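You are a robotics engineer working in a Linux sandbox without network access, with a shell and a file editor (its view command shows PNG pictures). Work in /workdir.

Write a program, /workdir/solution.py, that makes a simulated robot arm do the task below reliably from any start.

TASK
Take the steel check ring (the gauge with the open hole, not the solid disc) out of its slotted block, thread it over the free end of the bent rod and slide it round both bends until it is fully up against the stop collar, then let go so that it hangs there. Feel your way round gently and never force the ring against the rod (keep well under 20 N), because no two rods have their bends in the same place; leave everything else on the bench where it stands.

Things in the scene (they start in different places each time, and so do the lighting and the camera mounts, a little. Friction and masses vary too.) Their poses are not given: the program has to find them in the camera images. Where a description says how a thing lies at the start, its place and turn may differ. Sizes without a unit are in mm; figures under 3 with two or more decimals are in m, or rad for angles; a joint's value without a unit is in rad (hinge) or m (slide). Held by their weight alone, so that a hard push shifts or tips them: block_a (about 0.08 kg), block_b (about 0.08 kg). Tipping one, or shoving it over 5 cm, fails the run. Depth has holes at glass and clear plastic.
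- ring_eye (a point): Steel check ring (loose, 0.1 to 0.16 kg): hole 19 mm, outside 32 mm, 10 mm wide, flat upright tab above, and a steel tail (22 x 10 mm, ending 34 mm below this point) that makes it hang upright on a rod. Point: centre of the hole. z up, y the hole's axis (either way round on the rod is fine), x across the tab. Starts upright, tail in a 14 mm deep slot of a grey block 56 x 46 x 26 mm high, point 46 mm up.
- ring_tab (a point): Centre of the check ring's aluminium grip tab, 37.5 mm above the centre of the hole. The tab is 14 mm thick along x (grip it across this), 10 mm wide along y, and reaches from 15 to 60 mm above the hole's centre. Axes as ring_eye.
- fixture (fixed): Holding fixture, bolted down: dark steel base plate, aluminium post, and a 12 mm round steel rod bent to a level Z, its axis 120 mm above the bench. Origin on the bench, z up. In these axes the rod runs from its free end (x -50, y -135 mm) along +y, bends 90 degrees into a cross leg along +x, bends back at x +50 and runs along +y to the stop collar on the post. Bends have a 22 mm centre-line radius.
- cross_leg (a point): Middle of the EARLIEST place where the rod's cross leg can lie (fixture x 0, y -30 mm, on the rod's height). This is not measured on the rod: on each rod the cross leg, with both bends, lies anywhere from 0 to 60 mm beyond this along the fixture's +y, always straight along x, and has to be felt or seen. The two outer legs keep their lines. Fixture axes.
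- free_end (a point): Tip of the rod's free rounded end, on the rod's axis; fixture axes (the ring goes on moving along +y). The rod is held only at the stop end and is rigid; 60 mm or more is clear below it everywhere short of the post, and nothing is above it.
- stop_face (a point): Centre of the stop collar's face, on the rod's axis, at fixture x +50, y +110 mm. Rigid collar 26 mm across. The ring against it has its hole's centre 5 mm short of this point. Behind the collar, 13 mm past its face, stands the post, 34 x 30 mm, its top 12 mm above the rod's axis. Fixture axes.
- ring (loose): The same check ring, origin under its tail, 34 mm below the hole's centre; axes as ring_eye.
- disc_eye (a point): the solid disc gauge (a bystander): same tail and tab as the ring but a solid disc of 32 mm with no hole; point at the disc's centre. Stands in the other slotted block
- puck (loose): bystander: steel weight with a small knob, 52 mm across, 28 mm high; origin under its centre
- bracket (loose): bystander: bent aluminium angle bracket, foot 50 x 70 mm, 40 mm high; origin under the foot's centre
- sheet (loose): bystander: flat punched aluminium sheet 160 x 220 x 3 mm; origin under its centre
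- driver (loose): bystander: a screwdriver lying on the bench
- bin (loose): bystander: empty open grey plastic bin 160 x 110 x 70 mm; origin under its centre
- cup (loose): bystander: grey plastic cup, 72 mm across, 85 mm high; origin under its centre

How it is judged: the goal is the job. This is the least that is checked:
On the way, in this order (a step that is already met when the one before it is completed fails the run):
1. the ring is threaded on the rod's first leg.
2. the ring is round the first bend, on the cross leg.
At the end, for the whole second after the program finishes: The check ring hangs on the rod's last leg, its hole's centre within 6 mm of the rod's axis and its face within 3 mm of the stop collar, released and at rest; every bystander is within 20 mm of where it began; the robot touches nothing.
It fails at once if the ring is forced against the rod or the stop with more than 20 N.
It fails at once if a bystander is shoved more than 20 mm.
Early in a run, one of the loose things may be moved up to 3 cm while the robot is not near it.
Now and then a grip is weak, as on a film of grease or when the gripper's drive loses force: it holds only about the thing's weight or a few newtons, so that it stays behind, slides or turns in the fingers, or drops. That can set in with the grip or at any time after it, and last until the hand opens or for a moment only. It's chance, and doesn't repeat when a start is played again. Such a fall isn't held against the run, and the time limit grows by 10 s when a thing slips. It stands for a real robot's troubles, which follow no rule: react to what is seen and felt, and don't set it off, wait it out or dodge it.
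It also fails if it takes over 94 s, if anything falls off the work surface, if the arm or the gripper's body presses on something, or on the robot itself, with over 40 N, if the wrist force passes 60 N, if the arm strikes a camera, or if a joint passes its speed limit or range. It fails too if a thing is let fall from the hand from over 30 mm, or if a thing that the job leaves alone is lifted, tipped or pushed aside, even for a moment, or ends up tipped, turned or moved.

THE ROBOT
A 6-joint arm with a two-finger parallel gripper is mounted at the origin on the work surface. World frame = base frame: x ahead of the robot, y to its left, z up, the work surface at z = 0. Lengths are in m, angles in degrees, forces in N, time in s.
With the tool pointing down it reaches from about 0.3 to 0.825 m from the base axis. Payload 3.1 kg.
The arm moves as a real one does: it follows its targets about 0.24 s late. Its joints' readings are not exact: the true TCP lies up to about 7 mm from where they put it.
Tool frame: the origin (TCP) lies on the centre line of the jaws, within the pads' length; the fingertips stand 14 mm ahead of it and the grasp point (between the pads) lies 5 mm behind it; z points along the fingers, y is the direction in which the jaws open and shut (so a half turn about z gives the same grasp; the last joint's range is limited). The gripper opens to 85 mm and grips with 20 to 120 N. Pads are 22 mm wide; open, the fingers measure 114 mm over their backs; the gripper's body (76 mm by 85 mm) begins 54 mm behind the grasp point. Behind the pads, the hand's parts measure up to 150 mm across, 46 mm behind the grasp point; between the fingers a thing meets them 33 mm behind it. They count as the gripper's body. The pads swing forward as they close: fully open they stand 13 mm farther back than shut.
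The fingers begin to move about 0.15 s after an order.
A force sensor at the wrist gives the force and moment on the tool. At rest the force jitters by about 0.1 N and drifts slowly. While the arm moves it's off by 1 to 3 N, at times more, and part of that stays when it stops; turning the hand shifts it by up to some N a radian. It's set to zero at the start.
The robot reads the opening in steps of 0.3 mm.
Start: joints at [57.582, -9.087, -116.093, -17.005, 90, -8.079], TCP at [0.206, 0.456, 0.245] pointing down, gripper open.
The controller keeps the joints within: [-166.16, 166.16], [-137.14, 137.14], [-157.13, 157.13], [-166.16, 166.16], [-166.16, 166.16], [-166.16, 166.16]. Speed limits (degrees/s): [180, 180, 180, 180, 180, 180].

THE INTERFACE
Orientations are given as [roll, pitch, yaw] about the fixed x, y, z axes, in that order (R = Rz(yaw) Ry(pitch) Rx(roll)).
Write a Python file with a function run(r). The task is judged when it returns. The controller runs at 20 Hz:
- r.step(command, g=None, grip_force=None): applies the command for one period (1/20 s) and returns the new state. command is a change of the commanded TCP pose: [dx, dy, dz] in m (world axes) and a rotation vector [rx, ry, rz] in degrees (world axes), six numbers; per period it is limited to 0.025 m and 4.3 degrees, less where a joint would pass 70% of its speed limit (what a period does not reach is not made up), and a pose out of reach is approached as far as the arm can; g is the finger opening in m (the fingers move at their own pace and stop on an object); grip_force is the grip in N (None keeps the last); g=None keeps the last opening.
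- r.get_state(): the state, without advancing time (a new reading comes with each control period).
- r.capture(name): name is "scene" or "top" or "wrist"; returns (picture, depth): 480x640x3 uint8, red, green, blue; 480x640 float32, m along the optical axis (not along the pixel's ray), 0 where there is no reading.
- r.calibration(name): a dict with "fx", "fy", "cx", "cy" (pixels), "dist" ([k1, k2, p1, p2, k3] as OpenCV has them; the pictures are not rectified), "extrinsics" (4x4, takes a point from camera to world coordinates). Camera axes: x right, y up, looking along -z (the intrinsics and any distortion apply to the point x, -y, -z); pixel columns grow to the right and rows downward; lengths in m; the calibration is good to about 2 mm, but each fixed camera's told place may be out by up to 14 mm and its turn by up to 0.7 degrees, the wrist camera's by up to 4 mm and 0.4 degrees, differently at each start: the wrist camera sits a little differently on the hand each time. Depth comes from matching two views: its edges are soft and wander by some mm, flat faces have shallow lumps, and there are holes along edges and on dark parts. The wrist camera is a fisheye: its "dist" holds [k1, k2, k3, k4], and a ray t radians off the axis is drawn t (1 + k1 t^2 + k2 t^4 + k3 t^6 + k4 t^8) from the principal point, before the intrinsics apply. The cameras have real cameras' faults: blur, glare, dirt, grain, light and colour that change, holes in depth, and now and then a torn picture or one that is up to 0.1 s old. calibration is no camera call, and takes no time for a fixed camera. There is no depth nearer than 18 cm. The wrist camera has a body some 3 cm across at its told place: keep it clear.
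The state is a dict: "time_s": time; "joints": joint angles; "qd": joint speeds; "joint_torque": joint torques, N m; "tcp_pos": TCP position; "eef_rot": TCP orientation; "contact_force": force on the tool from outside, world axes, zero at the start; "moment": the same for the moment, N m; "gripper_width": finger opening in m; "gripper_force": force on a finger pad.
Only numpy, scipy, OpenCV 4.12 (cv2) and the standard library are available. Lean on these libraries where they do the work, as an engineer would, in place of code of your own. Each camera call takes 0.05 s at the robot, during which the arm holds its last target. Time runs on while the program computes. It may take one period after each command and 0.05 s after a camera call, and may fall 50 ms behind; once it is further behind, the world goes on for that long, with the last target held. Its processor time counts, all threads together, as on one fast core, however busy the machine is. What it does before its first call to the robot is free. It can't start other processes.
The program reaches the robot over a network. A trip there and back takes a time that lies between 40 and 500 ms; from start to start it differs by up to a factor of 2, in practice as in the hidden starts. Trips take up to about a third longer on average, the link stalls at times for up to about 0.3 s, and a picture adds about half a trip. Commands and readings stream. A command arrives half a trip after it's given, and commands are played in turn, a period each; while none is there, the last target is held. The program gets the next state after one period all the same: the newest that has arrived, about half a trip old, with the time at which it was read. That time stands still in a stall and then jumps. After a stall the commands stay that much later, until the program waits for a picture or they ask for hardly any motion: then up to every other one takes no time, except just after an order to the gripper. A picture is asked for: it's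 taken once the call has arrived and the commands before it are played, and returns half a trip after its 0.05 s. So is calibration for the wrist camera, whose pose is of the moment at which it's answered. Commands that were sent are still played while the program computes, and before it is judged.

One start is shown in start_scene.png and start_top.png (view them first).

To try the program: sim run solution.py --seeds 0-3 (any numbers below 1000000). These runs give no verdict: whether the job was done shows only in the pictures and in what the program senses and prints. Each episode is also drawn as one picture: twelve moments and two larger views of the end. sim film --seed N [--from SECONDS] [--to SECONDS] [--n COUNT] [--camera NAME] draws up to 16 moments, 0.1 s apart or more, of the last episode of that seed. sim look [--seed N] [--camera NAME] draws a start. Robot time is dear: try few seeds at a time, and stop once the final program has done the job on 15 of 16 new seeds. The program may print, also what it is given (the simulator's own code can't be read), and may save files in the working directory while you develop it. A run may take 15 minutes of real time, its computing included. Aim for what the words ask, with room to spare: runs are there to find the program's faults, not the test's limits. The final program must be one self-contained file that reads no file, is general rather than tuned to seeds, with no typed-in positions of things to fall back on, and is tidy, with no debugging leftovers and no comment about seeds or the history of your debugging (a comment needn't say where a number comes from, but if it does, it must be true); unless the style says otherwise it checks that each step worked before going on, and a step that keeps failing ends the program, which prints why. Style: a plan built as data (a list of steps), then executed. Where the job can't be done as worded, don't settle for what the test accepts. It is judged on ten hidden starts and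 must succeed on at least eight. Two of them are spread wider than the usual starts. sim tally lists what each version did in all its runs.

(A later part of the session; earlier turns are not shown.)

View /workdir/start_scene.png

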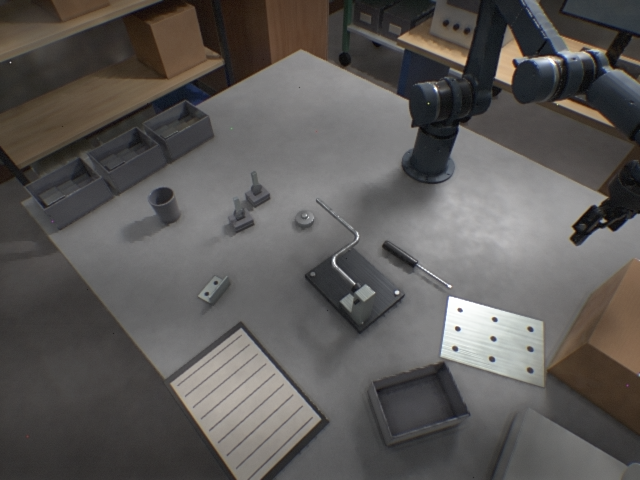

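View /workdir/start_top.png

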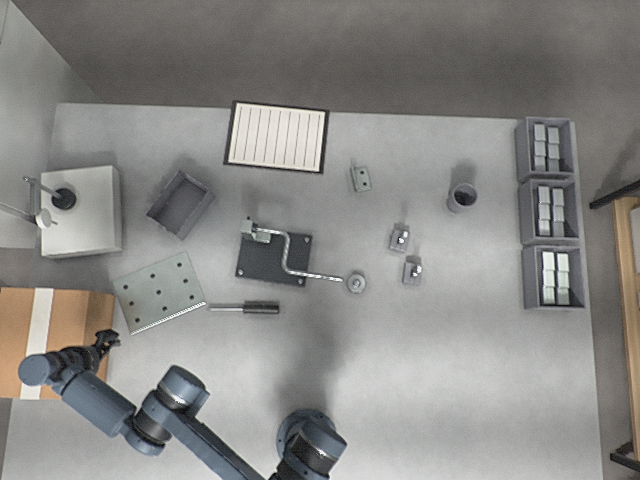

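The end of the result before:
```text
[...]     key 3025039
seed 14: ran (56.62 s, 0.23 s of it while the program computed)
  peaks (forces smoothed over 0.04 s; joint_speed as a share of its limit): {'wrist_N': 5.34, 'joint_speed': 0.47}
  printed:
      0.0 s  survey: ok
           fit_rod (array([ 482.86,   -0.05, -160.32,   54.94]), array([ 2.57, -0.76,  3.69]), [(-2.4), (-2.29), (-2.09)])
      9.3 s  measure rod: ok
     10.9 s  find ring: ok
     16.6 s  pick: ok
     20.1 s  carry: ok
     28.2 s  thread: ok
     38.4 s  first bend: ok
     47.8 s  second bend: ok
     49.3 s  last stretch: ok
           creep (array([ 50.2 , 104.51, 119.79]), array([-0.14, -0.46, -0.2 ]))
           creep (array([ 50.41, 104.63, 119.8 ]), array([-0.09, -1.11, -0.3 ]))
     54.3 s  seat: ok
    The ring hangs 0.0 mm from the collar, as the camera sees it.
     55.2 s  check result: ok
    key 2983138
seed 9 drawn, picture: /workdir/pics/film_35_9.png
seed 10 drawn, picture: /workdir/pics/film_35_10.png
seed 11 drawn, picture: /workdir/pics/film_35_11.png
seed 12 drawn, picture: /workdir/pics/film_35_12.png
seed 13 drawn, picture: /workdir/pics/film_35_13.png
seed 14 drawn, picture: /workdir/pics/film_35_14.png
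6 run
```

```bash
cd /workdir; cat > vm.py <<'E'
from vl import *
for key in sys.argv[1:]:
  D=load(key);L=D['log'];rod=Rod(*D['rod']);t=np.array([l[1]['time_s'] for l in L])
  Rm=Rotation.from_euler('xyz',[l[1]['eef_rot'] for l in L],degrees=True).as_matrix();P=np.array([l[1]['tcp_pos'] for l in L])
  H=P+np.einsum('nij,nj->ni',Rm,np.array([l[4][0] for l in L]));s,side=rod.nearest(H);dz=H[:,2]-rod.at(s)[0][:,2];gf=np.array([l[1]['gripper_force'] for l in L]);w=np.array([l[1]['gripper_width'] for l in L])
  F=np.array([l[2] for l in L]);a=(np.array([l[3] for l in L])>0)&(w<.015)&(s<rod.length-.008);e=np.hypot(side,dz)*a;f=norm(F)
  print(key,'track max %.1f mm at s=%.0f'%(e.max()*1e3,s[e.argmax()]*1e3),np.round(rod.marks*1e3),'F on rod %.1f lat %.2f'%((f*a).max(),(norm(F[:,:2])*a).max()),'Fmax %.1f at %.1f'%(f.max(),t[f.argmax()]),F[f.argmax()].round(1),'gf min %.0f'%gf[a].min(),'held',(L[-1][4][0]*1e3).round(1),round(lean(Ring(*L[-1][4])),3))
E
python3 vm.py 2837636 3057461 2709318 2837056 3025039 2983138
F='fit_ring ((array(\[ *-\?[0-9]\.\|hole_depth\|fit_rod'
(cat solution.py devtail.py f_off.py; echo "OFF=[-.003,-.003,-.0015]") > dev.py; sim run dev.py --seeds 6 | grep -v "$F"
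cat solution.py devtail.py f_drop.py > dev.py; sim run dev.py --seeds 9-11 | grep -v "$F"
```

```text
2837636 track max 1.7 mm at s=94 [126. 161. 217. 251. 326.] F on rod 1.0 lat 0.24 Fmax 6.0 at 56.1 [ 0.7 -5.8  1.3] gf min 33 held [-1.1 -0.1 47.9] 0.008
3057461 track max 1.9 mm at s=39 [114. 149. 205. 239. 326.] F on rod 1.0 lat 0.17 Fmax 5.9 at 52.9 [-1.  -5.6  1.6] gf min 33 held [ 0.9 -0.1 47.6] 0.006
2709318 track max 1.3 mm at s=198 [ 92. 126. 182. 217. 326.] F on rod 0.9 lat 0.27 Fmax 6.0 at 61.0 [-1.5 -5.7  1. ] gf min 34 held [-0.7  0.  47.7] -0.002
2837056 track max 2.5 mm at s=58 [128. 162. 218. 253. 326.] F on rod 1.1 lat 0.18 Fmax 6.0 at 54.4 [ 0.6 -5.9  1.1] gf min 33 held [ 0.2 -0.3 47.6] -0.001
3025039 track max 2.0 mm at s=17 [ 88. 123. 179. 213. 326.] F on rod 1.0 lat 0.22 Fmax 5.6 at 55.3 [-1.9 -5.2  0.2] gf min 34 held [ 0.5  0.3 47.7] -0.005
2983138 track max 2.5 mm at s=97 [138. 172. 228. 263. 326.] F on rod 1.0 lat 0.21 Fmax 5.1 at 52.7 [-0.8 -4.9  1.1] gf min 36 held [-1.4  0.3 49.7] -0.01
seed 6: ran (61.61 s, 0.28 s of it while the program computed)
  peaks (forces smoothed over 0.04 s; joint_speed as a share of its limit): {'wrist_N': 5.28, 'joint_speed': 0.46}
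  printed:
      0.0 s  survey: ok
      9.1 s  measure rod: ok
           fit_ring ((array([ 549.76, -206.53,   45.47]), array([ 0.  , -0.01,  1.  ]), 98), 831, 857)
     10.9 s  find ring: ok
           fit_ring ((array([ 550.32, -206.73,   45.44]), array([-0.  ,  0.01,  1.  ]), 99), 723, 762)
     16.6 s  pick: ok
     20.6 s  carry: ok
           give_way (40, array([ 1.52, -0.14,  1.62]))
     30.8 s  thread: ok
     41.0 s  first bend: ok
     50.5 s  second bend: ok
     52.0 s  last stretch: ok
           creep (array([ 51.84, 107.07, 121.5 ]), array([-0.09, -0.37, -0.22]))
           creep (array([ 52.07, 107.19, 121.54]), array([-0.16, -0.99, -0.04]))
     58.9 s  seat: ok
           fit_ring ((array([612.94, 174.32, 115.48]), array([-0.03, -0.02,  1.  ]), 85), 411, 429)
    The ring hangs -0.1 mm from the collar, as the camera sees it.
     60.1 s  check result: ok
    key 3019153
seed 6 drawn, picture: /workdir/pics/film_36_6.png
1 run
seed 9: ran (88.18 s, 0.82 s of it while the program computed)
  peaks (forces smoothed over 0.04 s; joint_speed as a share of its limit): {'wrist_N': 17.67, 'joint_speed': 0.45}
  printed:
      0.0 s  survey: ok
      9.1 s  measure rod: ok
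           fit_ring ((array([ 509.42, -198.79,   44.18]), array([-0.  , -0.01,  1.  ]), 71), 818, 918)
           fit_ring ((array([ 645.75, -292.82,   43.75]), array([-0., -0.,  1.]), 49), 783, 812)
     12.6 s  find ring: ok
           fit_ring ((array([ 645.85, -292.16,   43.69]), array([-0., -0.,  1.]), 51), 749, 786)
     18.5 s  pick: ok
    drop took 5.083400000000001
     23.6 s  carry: test drop
           fit_ring ((array([ 654.93, -288.42,   12.89]), array([-0.81, -0.53,  0.25]), 214), 177, 279)
           fit_ring ((array([ 666.96, -415.11,   67.82]), array([-0.  , -0.06, -1.  ]), 120), 232, 322)
           fit_ring ((array([ 660.16, -459.1 ,   63.97]), array([ 0.91, -0.34,  0.24]), 82), 230, 504)
           fit_ring ((array([ 620.88, -141.66,    3.11]), array([-0.98, -0.18, -0.  ]), 191), 810, 851)
     26.0 s  find fallen ring: ok
           plan_standing (array([ 579.59, -149.38,   14.15,   10.59,   13.53]), array([ 585.91, -100.15,   74.49,   55.6 ,  -76.67]))
           creep (array([  29.58, -297.2 ,  -33.57]), array([-2.28,  0.36,  3.25]))
           creep (array([   0.22, -284.22,   61.86]), array([-0.27,  0.18,  2.22]))
     40.9 s  stand ring up: ok
           fit_ring ((array([ 575.02, -113.99,   32.28]), array([-0.01, -0.01,  1.  ]), 54), 791, 806)
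     48.4 s  pick: ok
     51.8 s  carry: ok
     59.5 s  thread: ok
     69.5 s  first bend: ok
     79.3 s  second bend: ok
     80.8 s  last stretch: ok
           creep (array([ 50.14, 104.37, 119.86]), array([-0.02, -0.37, -0.05]))
           creep None
     85.8 s  seat: ok
           fit_ring ((array([555.91, 252.97, 114.58]), array([0.07, 0.02, 1.  ]), 98), 389, 404)
    The ring hangs -0.2 mm from the collar, as the camera sees it.
     86.7 s  check result: ok
    key 2837636
seed 10: ran (77.19 s, 0.98 s of it while the program computed)
  peaks (forces smoothed over 0.04 s; joint_speed as a share of its limit): {'wrist_N': 6.67, 'joint_speed': 0.47}
  printed:
      0.0 s  survey: ok
      9.3 s  measure rod: ok
           fit_ring ((array([ 476.82, -252.07,   41.29]), array([-0.,  0.,  1.]), 91), 761, 781)
     11.0 s  find ring: ok
           fit_ring ((array([ 477.18, -251.6 ,   41.24]), array([-0., -0.,  1.]), 91), 766, 793)
     16.5 s  pick: ok
    drop took 4.758299999999998
     21.3 s  carry: test drop
           fit_ring ((array([ 480.55, -249.24,   14.61]), array([-0.41, -0.91,  0.07]), 246), 175, 294)
           fit_ring ((array([ 568.23, -429.73,   18.39]), array([0.86, 0.09, 0.5 ]), 92), 144, 356)
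           fit_ring ((array([ 477.5 , -241.64,   10.22]), array([-0.15, -0.96,  0.23]), 82), 203, 341)
           fit_ring ((array([ 569.49, -470.33,   48.32]), array([ 0.07,  0.78, -0.62]), 225), 170, 1163)
           fit_ring ((array([ 568.01, -433.45,   17.58]), array([-0.31, -0.09,  0.95]), 120), 207, 348)
           fit_ring ((array([ 481.45, -241.69,   10.49]), array([-0.31, -0.93,  0.21]), 252), 221, 373)
           fit_ring ((array([ 503.56, -135.59,   29.25]), array([ 0.03, -0.02,  1.  ]), 232), 366, 377)
           fit_ring ((array([ 591.17, -472.36,   35.78]), array([-0.66, -0.21,  0.72]), 156), 183, 527)
     29.6 s  find fallen ring: ok
     29.6 s  stand ring up: ok
           fit_ring ((array([ 502.6 , -136.06,   29.43]), array([0., 0., 1.]), 51), 755, 774)
     35.7 s  pick: ok
     40.0 s  carry: ok
     47.1 s  thread: ok
     57.3 s  first bend: ok
     67.5 s  second bend: ok
     69.0 s  last stretch: ok
           creep (array([ 50.23, 105.23, 119.78]), array([-0.07, -0.37,  0.19]))
           creep None
     74.8 s  seat: ok
           fit_ring ((array([576.24, 113.16, 111.47]), array([-0.02, -0.02,  1.  ]), 78), 383, 404)
    The ring hangs -0.6 mm from the collar, as the camera sees it.
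     75.7 s  check result: ok
    key 3057461
seed 11: ran (94.72 s, 0.58 s of it while the program computed)
  peaks (forces smoothed over 0.04 s; joint_speed as a share of its limit): {'wrist_N': 29.3, 'joint_speed': 0.46}
  printed:
      0.0 s  survey: ok
      9.0 s  measure rod: ok
           fit_ring ((array([ 603.5 , -279.08,   40.9 ]), array([-0.  , -0.01,  1.  ]), 77), 749, 833)
           fit_ring ((array([ 371.82, -353.2 ,   41.44]), array([-0.  ,  0.01,  1.  ]), 118), 723, 751)
           fit_ring ((array([ 372.28, -352.65,   41.43]), array([-0.01,  0.01,  1.  ]), 118), 776, 793)
     17.2 s  find ring: ok
           fit_ring ((array([ 372.27, -352.42,   41.65]), array([ 0., -0.,  1.]), 119), 775, 806)
     22.8 s  pick: ok
    drop took 5.7666
     28.5 s  carry: test drop
           fit_ring ((array([ 432.37, -158.03,    0.52]), array([ 0.72,  0.7 , -0.  ]), 44), 837, 867)
     30.8 s  find fallen ring: ok
           plan_standing (array([ 462.55, -128.82,   13.16, -135.95,   37.9 ]), array([ 453.35, -137.72,   71.32, -135.95,  -52.33]))
           creep (array([   1.02, -309.46,  -20.4 ]), array([-0.88,  0.81,  2.54]))
           creep (array([  27.89, -262.09,   50.54]), array([-0.73, -0.14,  2.92]))
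     43.5 s  stand ring up: ok
           fit_ring ((array([ 461.84, -130.22,   29.72]), array([-0.01, -0.01,  1.  ]), 44), 762, 773)
     50.3 s  pick: ok
     57.7 s  carry: ok
     64.1 s  thread: ok
     74.0 s  first bend: ok
     85.2 s  second bend: ok
     86.7 s  last stretch: ok
           creep (array([ 50.16, 104.67, 119.77]), array([-0.18, -0.42, -0.06]))
           creep None
    key 2709318
     91.7 s  seat: ok
           fit_ring ((array([605.47, 234.71, 111.25]), array([-0.01,  0.01,  1.  ]), 74), 379, 405)
    The ring hangs 0.2 mm from the collar, as the camera sees it.
     93.2 s  check result: ok
    key 2709318
seed 9 drawn, picture: /workdir/pics/film_39_9.png
seed 10 drawn, picture: /workdir/pics/film_39_10.png
seed 11 drawn, picture: /workdir/pics/film_39_11.png
3 run
```

```bash
cd /workdir; python3 vj.py 30 44 2709318; python3 - <<'E'
s=open('solution.py').read()
def rep(a,b):
    global s
    assert s.count(a)==1,(s.count(a),a); s=s.replace(a,b)
def span(a,b,new):
    global s
    i=s.index(a);j=s.index(b,i);s=s[:i]+new+s[j:]
span("    def seat(self):","        robot.settle(0.001, 0.8)",'''    def seat(self):
        """Feel for the collar, lower the ring towards the rod there, and let go. The next step checks it."""
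        robot = self.robot
        robot.creep(heading(self.rod.at(self.rod.length)[1]), 0.007, TOUCH_SPEED, COLLAR_FELT)
        robot.move(robot.shifted(up(-PLAY / 2)), speed=0.006)
''')
rep("FELT = 2.0              # force that counts as touching the rod\n","FELT = 2.0              # force that counts as touching the rod\nCOLLAR_FELT = 0.35      # light enough to be felt even through a weak grip\n")
rep("= 0.028, 0.010, 0.0015, 0.03","= 0.023, 0.010, 0.0015, 0.03")
rep("best = 250, None","best = 280, None")
rep('''            if ring:
                things =''','''            in_a_slot = ring and ring.axes[2, 2] > 0.95 and ring.centre[2] - view.floor > SLOT_Z - 0.005
            is_disc = in_a_slot and norm(ring.centre - self.ring.centre) > 0.04
            if ring and not is_disc:
                things =''')
open('solution.py','w').write(s)
E
cat solution.py | sed -n '330,900p'; awk 'length>120{print FILENAME": "FNR}' solution.py
```

View /workdir/m.png

```text
                and np.mean((around > 0.04) & (around < 0.095)) < 0.06):
            places.append(place)
    return places


def rod_band(view, rod):
    """Where the rod's pixels cross the level of its axis: a band centred on its centre line."""
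    blind = cv2.morphologyEx((view.depth == 0).astype(np.uint8), cv2.MORPH_OPEN, np.ones((7, 7), np.uint8))
    clear = cv2.dilate(blind, np.ones((25, 25), np.uint8)) == 0
    high = np.abs(view.grid[..., 2] - view.floor - ROD_Z) < 0.02
    rays = view.rays[clear & high & (view.depth > 0)].astype(float)
    reach = (view.floor + ROD_Z - view.eye[2]) / rays[:, 2]
    band = (view.eye + rays * reach[:, None])[reach > NEAREST_DEPTH + 0.012]
    return band[norm(band[:, :2] - rod.origin[:2]) < 0.22]


def fit_rod(views, rod):
    """Fit the rod to wrist views. Also gives the camera's shift and turn on the hand, in tool axes."""
    bands = [rod_band(view, rod) for view in views]

    def corrected(clouds, mount):
        return [(cloud - view.tcp) @ turn("z", -mount[2]).T + view.tcp + view.axes @ [*mount[:2], 0]
                for cloud, view in zip(clouds, views)]

    def model(q):
        return Rod(q[0], q[1], q[2], rod.params[3], np.mean([view.floor for view in views]))

    def middles(q, gate):
        """Per view, the middle of each short slice of the band that shows the rod's whole width."""
        found = []
        for band, placed in zip(bands, corrected(bands, q[3:])):
            s, side = model(q).nearest(placed)
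            keep = (np.abs(side) < gate) & (s > 0.008) & (s < rod.length - 0.012)
            number = np.where(keep, s // 0.005, -1)
            slices = [number == k for k in np.unique(number[keep])]
            found.append(np.reshape([band[k].mean(0) for k in slices
                                     if k.sum() > 12 and 0.0028 < side[k].std() < 0.0043], (-1, 3)))
        return found

    q = np.r_[rod.params[:3], 0, 0, 0]
    for gate in (0.04, 0.016, 0.011):
        centres = middles(q, gate)
        if gate < 0.012 and min(map(len, centres)) < 12:
            raise StepFailed("too little of the rod is in view")

        def misfit(q):
            return np.r_[model(q).nearest(np.vstack(corrected(centres, q[3:])))[1], q[3:] * [0.02, 0.02, 0.06]]

        fit = least_squares(misfit, q, loss="soft_l1", f_scale=0.0005, x_scale=[1, 1, 10, 1, 1, 10], max_nfev=30)
        q = fit.x
    if np.median(np.abs(fit.fun)) > 0.0008:
        raise StepFailed("the rod's shape does not fit the depth pictures")

    # The band fixes where the bends are; the post's face then fixes how far the collar is from them.
    rod = model(q)
    x, y, z = rod.local(np.vstack(corrected([view.points_near(rod.at(rod.length)[0], 0.06) for view in views], q[3:]))).T
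    face = y[(np.abs(x - LEG_X) < 0.011) & (np.abs(z - 0.082) < 0.018) & (np.abs(y - POST_Y) < 0.018)]
    if len(face) < 50:
        raise StepFailed("the post is not in view")
    slide = np.median(face) - POST_Y
    origin = rod.origin + slide * rod.axes[:, 1]
    rod = Rod(origin[0], origin[1], rod.yaw, rod.params[3] - slide, origin[2])
    rod.sag = tuple(zip(*sorted((rod.nearest(view.tcp)[0], view.floor - origin[2]) for view in views)))
    return rod, q[3:]


def fit_ring(points, eye, guesses, turns):
    """Best fit of the ring's surface to points seen from the eye, turning only about the named ring axes.

    Returns the ring and which of the points lie on it."""
    if len(points) < 60:
        return None, np.zeros(len(points), bool)
    free = np.eye(3)[["xyz".index(axis) for axis in turns]]

    def moved(ring, q):
        return Ring(ring.centre + q[:3], ring.axes @ Rotation.from_rotvec(q[3:] @ free).as_matrix())

    def refine(ring, cloud, scale):
        free_space = cloud + 0.004 * (eye - cloud) / norm(eye - cloud)[:, None]

        def misfit(q):
            centre, axes = moved(ring, q)
            hidden = np.minimum(ring_distance((free_space - centre) @ axes), 0)
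            return np.r_[ring_distance((cloud - centre) @ axes), hidden, 0.002 * q[3:]]

        fit = least_squares(misfit, np.zeros(3 + len(free)), loss="cauchy", f_scale=scale,
                            x_scale=[0.003] * 3 + [0.1] * len(free), max_nfev=15, ftol=1e-4)
        return fit.cost, moved(ring, fit.x)

    few = points[::len(points) // 250 + 1]
    ring = min((refine(guess, few, 0.002) for guess in guesses), key=lambda fit: fit[0])[1]
    ring = refine(ring, points, 0.0008)[1]
    return ring, np.abs(ring_distance((points - ring.centre) @ ring.axes)) < 0.0015


def standing_gauge(view, place, hole_z):
    """The upright gauge nearest to a place; its pose, or None."""
    points = view.points_near(place, 0.08)
    height = points[:, 2] - view.floor - hole_z
    tabs = [group[:, :2].mean(0) for group in clusters(points[np.abs(height - TAB_TOP + 0.006) < 0.012], 0.004)
            if len(group) > 30 and np.ptp(group[:, :2], axis=0).max() < 0.03]
    if not tabs:
        return None
    tab = min(tabs, key=lambda xy: norm(xy - place[:2]))
    points = points[(norm(points[:, :2] - tab) < 0.022) & (height > -0.015) & (height < TAB_TOP + 0.008)]
    guesses = [upright([*tab, view.floor + hole_z], yaw) for yaw in np.arange(4) * np.pi / 4]
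    ring, on_ring = fit_ring(points, view.eye, guesses, "xz")
    return ring if ring and on_ring.mean() > 0.6 else None


def fallen_ring(points, eye):
    """The ring, lying any way, among points that were not there before; or None."""
    best = 280, None
    for group in sorted(clusters(points, 0.004), key=len)[-6:]:
        if len(group) < best[0] or np.ptp(group, axis=0).max() > 0.13:
            continue
        middle = (np.percentile(group, 2, axis=0) + np.percentile(group, 98, axis=0)) / 2
        long, wide, thin = np.linalg.svd(group - group.mean(0), full_matrices=False)[2]
        guesses = [Ring(middle - z * (TAB_TOP - TAIL_END) / 2 - up(0.002), np.c_[x, np.cross(z, x), z])
                   for z in (long, -long) for x in (wide, thin)]
        ring, on_ring = fit_ring(group, eye, guesses, "xyz")
        if on_ring.sum() > max(best[0], 0.65 * len(group)) and np.ptp(group[on_ring] @ ring.axes[:, 2]) > 0.06:
            best = on_ring.sum(), ring
    return best[1]


def hand_is_clear(pose, obstacles):
    """Whether the hand can come straight down to the pose."""
    for height in np.arange(0, 0.13, 0.02):
        if joints_for(pose + np.r_[up(height), 0, 0]) is None:
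            return False
        local = (obstacles - pose[:3] - up(height)) @ hand_axes(pose)
        if any(np.all((local > low) & (local < high), axis=1).sum() > 3 for low, high in HAND_BOXES):
            return False
    return True


def hole_depth(view, gauge):
    """How far behind the gauge's near face the camera sees, through the middle of its eye."""
    eye, rays = (view.eye - gauge.centre) @ gauge.axes, view.rays[view.depth > 0] @ gauge.axes
    reach = (np.sign(eye[1]) * HALF_WIDTH - eye[1]) / rays[:, 1]
    from_centre = norm((eye + rays * reach[:, None])[:, ::2])
    behind = (view.depth[view.depth > 0] - reach) * norm(rays)
    middle = from_centre < 0.006
    return np.median(behind[middle]) if middle.sum() > 15 else None


# ---------------------------------------------------------------- the robot

class Robot:
    """Motion, force and the wrist camera."""

    def __init__(self, r):
        self.r, self.target, self.opening, self.grip_force = r, start_pose(), WIDE, GRIP_FORCE
        calibration = r.calibration("wrist")
        self.state = r.get_state()
        self.rays = pixel_rays(calibration, True)
        tool = np.eye(4)
        tool[:3, :3], tool[:3, 3] = self.axes(), self.state["tcp_pos"]
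        self.mount = np.linalg.inv(tool) @ calibration["extrinsics"]
        self.recent = deque(maxlen=6)
        self.free_readings, self.tool_bias, self.zero = [], np.zeros((3, 2)), np.zeros((3, 2))

    def axes(self):
        return Rotation.from_euler("xyz", self.state["eef_rot"], degrees=True).as_matrix()

    def width(self):
        return self.state["gripper_width"]

    def holds_tab(self):
        return abs(self.width() - TAB_THICK) < 0.003

    def step(self, pose):
        spin = Rotation.from_matrix(hand_axes(pose) @ hand_axes(self.target).T).as_rotvec(degrees=True)
        self.state = self.r.step(np.r_[pose[:3] - self.target[:3], spin], self.opening, self.grip_force)
        self.target = np.array(pose)
        self.recent.append((self.axes(), np.c_[self.state["contact_force"], self.state["moment"]]))

    def wait(self, seconds):
        for _ in range(round(seconds / PERIOD)):
            self.step(self.target)

    def settle(self, within=0.0006, timeout=2.0):
        """Hold the target until the readings have caught up with it."""
        for _ in range(round(timeout / PERIOD)):
            self.step(self.target)
            twist = Rotation.from_matrix(self.axes() @ hand_axes(self.target).T).magnitude()
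            if norm(self.state["tcp_pos"] - self.target[:3]) < within and twist < 5 * within:
                return

    def move(self, *poses, speed=0.35, stop=None):
        """Straight lines through the poses, easing in and out of each; False if `stop` ended it."""
        for pose in poses:
            start, change = self.target, pose - self.target
            joints = [joints_for(start + u * change) for u in np.linspace(0, 1, 9)]
            if any(q is None for q in joints):
                raise StepFailed("the move leaves the arm's range")
            sweep = max(8 * np.abs(np.diff(joints, axis=0)).max(), 1.2 * norm(change[3:]))
            distance = norm(change[:3])
            seconds = max(np.pi / 2 * distance / speed, np.pi / 2 * sweep / 1.6, 2 * np.sqrt(distance))
            for u in np.linspace(0, np.pi, int(seconds / PERIOD) + 3)[1:]:
                self.step(start + change * (1 - np.cos(u)) / 2)
                if stop and stop():
                    return False
        return True

    def shifted(self, offset):
        return self.target + np.r_[offset, 0, 0]

    def travel(self, pose, clear_z, **options):
        """Up to a clear height if below it, across, and down."""
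        over = np.r_[pose[:2], max(pose[2], clear_z), pose[3:]]
        poses = [self.shifted(up(clear_z - self.target[2]))] if self.target[2] < clear_z - 0.002 else []
        return self.move(*poses, over, *([pose] if pose[2] < clear_z else []), **options)

    def creep(self, direction, distance, speed, force):
        """Move slowly until pushed back with the force; the TCP's place at that moment, or None."""
        for _ in range(round(distance / speed / PERIOD)):
            self.step(self.shifted(direction * speed * PERIOD))
            if self.force() @ direction < -force:
                return np.array(self.state["tcp_pos"])
        return None

    def grip(self, opening, force=GRIP_FORCE):
        """Set the fingers and wait until they have moved and stopped."""
        before, widths = self.width(), deque(maxlen=4)
        self.opening, self.grip_force = opening, force
        for _ in range(round(2.5 / PERIOD)):
            self.step(self.target)
            widths.append((self.state["time_s"], self.width()))
            span, change = np.ptp(widths, axis=0)
            moved = abs(self.width() - before) > 0.002
            if abs(self.width() - opening) < 0.002 or (moved and span > 0.12 and change < 0.0004):
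                return

    def wrench(self, samples):
        """Force and moment as columns, less the sensor's bias, part of which turns with the hand."""
        readings = [reading - axes @ self.tool_bias for axes, reading in list(self.recent)[-samples:]]
        return np.mean(readings, axis=0) - self.zero

    def force(self, samples=3):
        """Force on the ring or the fingertips. Across the hand it comes from the moment, which is steadier."""
        (force, moment), along = self.wrench(samples).T, self.axes()[:, 2]
        return (force @ along) * along + np.cross(moment, along) / SENSOR_TO_HOLE

    def tare(self):
        """Call only when touching nothing."""
        self.zero = self.zero + self.wrench(6)

    def learn_bias(self):
        """Call at rest with the hand empty and touching nothing."""
        self.free_readings += list(self.recent)[-3:]
        axes, readings = (np.array(column) for column in zip(*self.free_readings))
        terms = np.vstack([*(axes - axes.mean(0)), 0.1 * np.eye(3)])
        values = np.vstack([*(readings - readings.mean(0)), np.zeros((3, 2))])
        self.tool_bias = np.linalg.lstsq(terms, values, rcond=None)[0]
        self.tare()

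    def look(self, within=0.0006):
        self.settle(within)
        depth = self.r.capture("wrist")[1]
        self.step(self.target)
        return View(depth, self.rays, np.array(self.state["tcp_pos"]), self.axes(), self.mount)

    def correct_mount(self, dx, dy, twist):
        correction = np.eye(4)
        correction[:3, :3], correction[:2, 3] = turn("z", twist), (dx, dy)
        self.mount = correction @ self.mount


# ---------------------------------------------------------------- the job

# The ring as it sits in the hand after a good grip, in tool axes.
GOOD_GRIP = Ring(up(GRIP_ABOVE), np.array([[0.0, 1, 0], [1, 0, 0], [0, 0, -1]]))


def lean(held):
    """How far the held ring has turned about the jaws' axis."""
    return np.arctan2(-held.axes[0, 2], -held.axes[2, 2])


def differ(held, other, shift, angle):
    return norm(held.centre - other.centre) > shift or abs(lean(held) - lean(other)) > angle


class Job:
    """The steps of PLAN. Each one checks its result and raises StepFailed if that is wrong."""

    def __init__(self, r):
        self.r, self.robot = r, Robot(r)
        self.rod, self.places = None, []
        self.bench_views = []       # the bench before the ring was taken
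        self.bench = None           # points on the other things in those views
        self.obstacles = None       # points on everything but the ring, once it has fallen
        self.ring = None            # where it was last seen standing or hanging
        self.held = GOOD_GRIP       # where it is in the hand
        self.half_turn = 0.0        # pi if the camera has to trail the ring along the rod
        self.s = -LEAD_IN           # how far along the rod the ring is
        self.offset = np.zeros(3)   # correction to the rod's place, learnt by touch

    # -- finding things

    def note_gauges(self, points):
        for place in rough_gauges(points):
            by_post = self.rod and norm(place - self.rod.at(self.rod.length)[0][:2]) < 0.07
            if not by_post and all(norm(place - known) > 0.045 for known in self.places):
                self.places.append(place)

    def survey(self):
        if self.bench_views:
            self.robot.travel(start_pose(), SURVEY_Z)
        self.rod, self.places = None, []
        for camera in ("top", "scene"):
            points = fixed_cloud(self.r, camera)
            self.rod = self.rod or rough_rod(points)
            self.note_gauges(points)
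            if self.rod and len(self.places) >= 2:
                break
        if not self.rod:
            raise StepFailed("the fixed cameras do not show the rod")

    def measure_rod(self):
        robot, rod, views = self.robot, self.rod, []
        for x, y, yaw in ((0.03, 0.04, np.pi / 2), (-0.04, rod.cross_y - 0.02, 0), (-0.04, -0.14, np.pi / 2)):
            robot.travel(pose_over(np.r_[rod.origin[:2], 0] + rod.axes @ [x, y, SURVEY_Z], rod.yaw + yaw), SURVEY_Z)
            views.append(robot.look())
            robot.learn_bias()
            if len(self.places) < 2:
                self.note_gauges(views[-1].points_near(views[-1].eye, 0.4) - up(views[-1].floor))
        self.bench_views = views[1:]
        self.rod, mount_error = fit_rod(views, rod)
        if norm(mount_error[:2]) > 0.012 or abs(mount_error[2]) > 0.03:
            raise StepFailed("the views of the rod disagree", "survey")
        robot.correct_mount(*mount_error)
        for self.half_turn in (0.0, np.pi):
            if all(joints_for(self.pose_on_rod(s)) is not None for s in (-LEAD_IN, *self.rod.marks)):
                return
        raise StepFailed("the hand cannot follow the rod either way round")

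    def find_ring(self):
        """Look into each gauge's eye at a slant, between the open fingers."""
        robot = self.robot
        for place in sorted(self.places, key=lambda place: norm(place - robot.target[:2])):
            yaw = self.rod.yaw + np.pi / 2
            for _ in range(3):
                robot.travel(pose_over(np.r_[place, SLOT_Z + LOOK_ABOVE], yaw, 0.07), SLOT_Z + LOOK_ABOVE)
                view = robot.look()
                self.bench_views.append(view)
                gauge = standing_gauge(view, place, SLOT_Z)
                if not gauge:
                    yaw -= 0.4
                    continue
                sight = (view.eye - gauge.centre) / norm(view.eye - gauge.centre)
                depth = hole_depth(view, gauge) if abs(sight @ gauge.axes[:, 1]) > 0.35 else None
                if depth is None:
                    place, yaw = gauge.centre[:2], nearest_half_turn(hole_yaw(gauge), yaw)
                elif depth > 0.005:
                    self.ring = gauge
                    return
                else:
                    break
        raise StepFailed("no gauge shows an open hole", "survey")

    def see_held_ring(self):
        """The ring's pose in tool axes, or None if the hand is empty or the pictures do not show it."""
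        for _ in range(2):
            if not self.robot.holds_tab():
                return None
            view = self.robot.look(0.003)
            points = view.points_near(view.tcp, 0.09)
            s, side = self.rod.nearest(points - self.offset)
            height = points[:, 2] - self.rod.origin[2] - self.offset[2]
            from_rod = np.hypot(side, height - ROD_Z)
            on_fixture = ((s > -0.003) & (from_rod < 0.008)) | (s > self.rod.length - 0.002)
            local = (points[~on_fixture & (height > BLOCK_Z + 0.005)] - view.tcp) @ view.axes
            local = local[(np.abs(local[:, 1]) < 0.022) & (norm(local) < GRIP_ABOVE + TAIL_END + 0.03)]
            guesses = [self.held] + [Ring(turn("y", a) @ up(GRIP_ABOVE + slid), turn("y", a) @ GOOD_GRIP.axes)
                                     for a, slid in ((-0.25, 0.004), (0, 0.004), (0, 0.012), (0.25, 0.004))]
            held, on_ring = fit_ring(local, self.robot.mount[:3, 3], guesses, "x")
            if held and on_ring.sum() > 150 and on_ring.mean() > 0.45 and abs(lean(held)) < 0.6:
                return held
        return None

    # -- taking the ring

    def take(self, centre, yaw):
        """Come down over the upright tab from above it and close on it."""
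        robot = self.robot
        grasp = hand_pose(centre + up(GRIP_ABOVE), yaw)
        robot.opening = AJAR
        robot.move(np.r_[grasp[:2], centre[2] + TAB_TOP + 0.022, grasp[3:]])
        robot.settle(0.003)
        robot.tare()
        if not robot.move(grasp, speed=0.06, stop=lambda: robot.force()[2] > 6):
            robot.move(robot.shifted(up(0.04)))
            raise StepFailed("the fingers met something on the way down")
        robot.settle(0.001)
        if norm(robot.force()) < FELT:
            robot.tare()
        robot.grip(0.0)
        robot.zero[2, 0] -= RING_WEIGHT
        self.held = GOOD_GRIP
        if not robot.holds_tab():
            self.let_go()
            raise StepFailed("the fingers did not close on the tab")

    def let_go(self):
        """Open and rise clear of the tab."""
        if self.robot.opening < WIDE:
            self.robot.grip(AJAR)
            self.robot.move(self.robot.shifted(up(LOOK_ABOVE - GRIP_ABOVE)), speed=0.15)
        self.robot.opening = WIDE

    def pick(self):
        """Grip the standing ring and lift it a little, not yet out of its slot, to see that it comes along."""
        robot = self.robot
        robot.opening = WIDE
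        robot.move(pose_over(self.ring.centre + up(LOOK_ABOVE), nearest_half_turn(hole_yaw(self.ring), robot.target[3])))
        for _ in range(2):
            view = robot.look()
            ring = standing_gauge(view, self.ring.centre, self.ring.centre[2] - view.floor)
            if ring and norm(ring.centre - self.ring.centre) < 0.04:
                break
        else:
            raise StepFailed("the ring is no longer standing there", "find fallen ring")
        robot.learn_bias()
        self.ring = ring
        self.bench_views.append(view)
        self.take(ring.centre + GRIP_ABOVE * (ring.axes[:, 2] - up(1)), nearest_half_turn(hole_yaw(ring), robot.target[3]))
        robot.move(robot.shifted(up(0.009)), speed=0.03)
        self.held = self.see_held_ring() or GOOD_GRIP
        slid = abs(self.held.centre[2] - GRIP_ABOVE) > 0.003
        if slid or not robot.holds_tab() or robot.state["gripper_force"] < GRIP_FORCE / 3:
            self.let_go()
            raise StepFailed("the grip does not hold the ring")

    def carry(self):
        robot = self.robot
        self.s = -LEAD_IN

        def dropped():
            return not robot.holds_tab()

        clear_z = self.rod.origin[2] + CARRY_Z + GRIP_ABOVE
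        if (robot.move(robot.shifted(up(0.010)), speed=0.05, stop=dropped)
                and robot.travel(self.pose_on_rod(self.s), clear_z, speed=0.28, stop=dropped)):
            self.held = self.see_held_ring() or self.held
            robot.move(self.pose_on_rod(self.s))
            robot.settle()
            robot.tare()
        if dropped():
            stayed_behind = norm(robot.state["tcp_pos"][:2] - self.ring.centre[:2]) < 0.02
            raise StepFailed("the ring slipped out of the fingers", "pick" if stayed_behind else "find fallen ring")

    # -- a ring that has fallen

    def find_fallen_ring(self):
        """Look round under the hand for something new on the bench that has the ring's shape."""
        robot = self.robot
        robot.opening = WIDE
        place, yaw = np.r_[robot.state["tcp_pos"][:2], SURVEY_Z], robot.target[3]
        if self.bench is None:
            things = np.vstack([view.things()[::2] for view in self.bench_views])
            self.bench = things[ring_distance((things - self.ring.centre) @ self.ring.axes) > 0.006]
        known, seen = cKDTree(self.bench), []
        for ahead, sideways in ((-0.03, 0), (0.0, np.pi / 2), (-0.16, 0), (0.08, 0)):
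            robot.travel(pose_over(place + ahead * heading(yaw), yaw - sideways), SURVEY_Z)
            view = robot.look()
            seen.append(view.things())
            new = seen[-1][np.isinf(known.query(seen[-1], distance_upper_bound=0.005)[0])]
            ring = fallen_ring(new[new[:, 2] < view.floor + 0.113], view.eye)
            in_a_slot = ring and ring.axes[2, 2] > 0.95 and ring.centre[2] - view.floor > SLOT_Z - 0.005
            is_disc = in_a_slot and norm(ring.centre - self.ring.centre) > 0.04
            if ring and not is_disc:
                things = np.vstack([self.bench, *seen])
                things = things[ring_distance((things - ring.centre) @ ring.axes) > 0.005]
                self.ring, self.obstacles = ring, things[norm(things[:, :2] - ring.centre[:2]) < 0.4][::4]
                return
        raise StepFailed("the ring is nowhere to be seen")

    def plan_standing(self):
        """A slanting grip on the lying ring's tab, and a free spot where tilting the hand stands it up."""
        ring, floor = self.ring, self.rod.origin[2]
        to_eye = -ring.axes[:, 2]
        yaw, swing = np.arctan2(to_eye[1], to_eye[0]), np.arccos(-to_eye[2])
        tab = ring.centre + 0.042 * ring.axes[:, 2]
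        near = cKDTree(self.obstacles[:, :2])
        grid = np.mgrid[-0.16:0.17:0.04, -0.16:0.17:0.04].reshape(2, -1).T
        spots = [spot for spot in tab[:2] + grid[np.argsort(norm(grid))]
                 if 0.36 < norm(spot) < 0.7 and len(near.query_ball_point(spot, 0.055)) < 4]
        for share in (0.42, 0.3, 0.15):
            slant = share * swing
            corner = FINGER_AHEAD * np.cos(slant) + PAD_HALF * np.sin(slant)
            for sign in (1, -1):
                grasp = hand_pose(tab + up(corner - HALF_WIDTH), yaw + (sign < 0) * np.pi, sign * slant)
                if not hand_is_clear(grasp + np.r_[up(0.003), 0, 0], self.obstacles):
                    continue
                tail = (ring.centre + TAIL_END * to_eye - grasp[:3]) @ hand_axes(grasp)
                for spot, spin in product(spots[:8], np.radians([0, 45, -45, 90, -90])):
                    stand = np.array([0, 0, 0, grasp[3] + spin, sign * (slant - swing)])
                    stand[:3] = np.r_[spot, floor] - hand_axes(stand) @ tail
                    raised = [np.r_[pose[:2], SURVEY_Z, pose[3:]] for pose in (grasp, stand)]
                    if (hand_is_clear(stand, self.obstacles)
                            and all(joints_for(pose) is not None for pose in np.linspace(*raised, 9))):
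                        return grasp, stand, spot
        raise StepFailed("there is no room for the hand round the fallen ring")

    def stand_ring_up(self):
        robot = self.robot
        if self.ring.axes[2, 2] > 0.95:
            return
        grasp, stand, spot = self.plan_standing()
        high = self.rod.origin[2] + CARRY_Z + GRIP_ABOVE

        def touch_down(pose):
            robot.travel(pose + np.r_[up(0.007), 0, 0], high)
            robot.settle(0.001)
            robot.tare()
            return robot.creep(up(-1), 0.013, 0.005, 2.0)

        robot.opening = NARROW
        touch = touch_down(grasp)
        if touch is not None:
            robot.move(robot.shifted(up(touch[2] + 0.002 - robot.target[2])))
            robot.settle(0.001, 0.6)
        robot.grip(0.0, FIRM_GRIP)
        stood = robot.width() > HALF_WIDTH and touch_down(stand) is not None and robot.width() > HALF_WIDTH
        robot.grip(NARROW)
        robot.move(robot.shifted(up(0.08)))
        robot.opening = WIDE
        if not stood:
            raise StepFailed("the lying ring got away", "find fallen ring")
        level_axis = np.argmin(np.abs(self.ring.axes[2, :2]))
        self.ring = upright(np.r_[spot, self.rod.origin[2] + TAIL_END], stand[3] + level_axis * np.pi / 2)

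    # -- along the rod

    def pose_on_rod(self, s):
        """The hand pose that puts the held ring upright and centred on the rod at s."""
        point, yaw = self.rod.at(s)
        yaw, tilt = yaw + self.half_turn, -lean(self.held)
        return hand_pose(point + self.offset - hand_axes([0, 0, 0, yaw, tilt]) @ self.held.centre, yaw, tilt)

    def speed_limit(self, goal):
        """The fastest speed from which the ring can still slow for the tip, the bends and the goal."""
        a, b, c, d = self.rod.marks[:4]
        zones = [(-1.0, 0.008, ENTRY_SPEED), (a, b + 0.003, BEND_SPEED), (c, d + 0.003, BEND_SPEED),
                 (goal, 1.0, TOUCH_SPEED)]
        return min(LEG_SPEED, *(np.sqrt(speed ** 2 + 2 * PATH_ACCEL * max(start - self.s, 0))
                                for start, end, speed in zones if self.s <= end))

    def check_grip(self):
        """A ring that has moved in the fingers is allowed for until it is on the rod, and there taken again."""
        seen, threaded = self.see_ring_on_way(), self.s > 2 * HALF_WIDTH
        moved = seen and (differ(seen, self.held, 0.0025, 0.07) or differ(seen, GOOD_GRIP, 0.007, 0.15))
        if not self.robot.holds_tab() or (threaded and moved):
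            raise StepFailed("the ring slipped in the fingers", "take ring on rod")
        if seen and not threaded:
            self.held = seen

    def see_ring_on_way(self):
        return self.see_held_ring() if self.s < self.rod.length - COLLAR_SHADOW else None

    def slide(self, mark, beyond):
        """Follow the centre line to a place on the rod, stopping and giving way at each touch."""
        robot, goal = self.robot, np.r_[0, self.rod.marks][mark] + beyond
        if self.s >= goal:
            return
        speed, touches = 0.0, 0
        while self.s < goal:
            speed = min(speed + PATH_ACCEL * PERIOD, self.speed_limit(goal))
solution.py: 385
solution.py: 747
solution.py: 758
solution.py: 936
solution.py: 976
```

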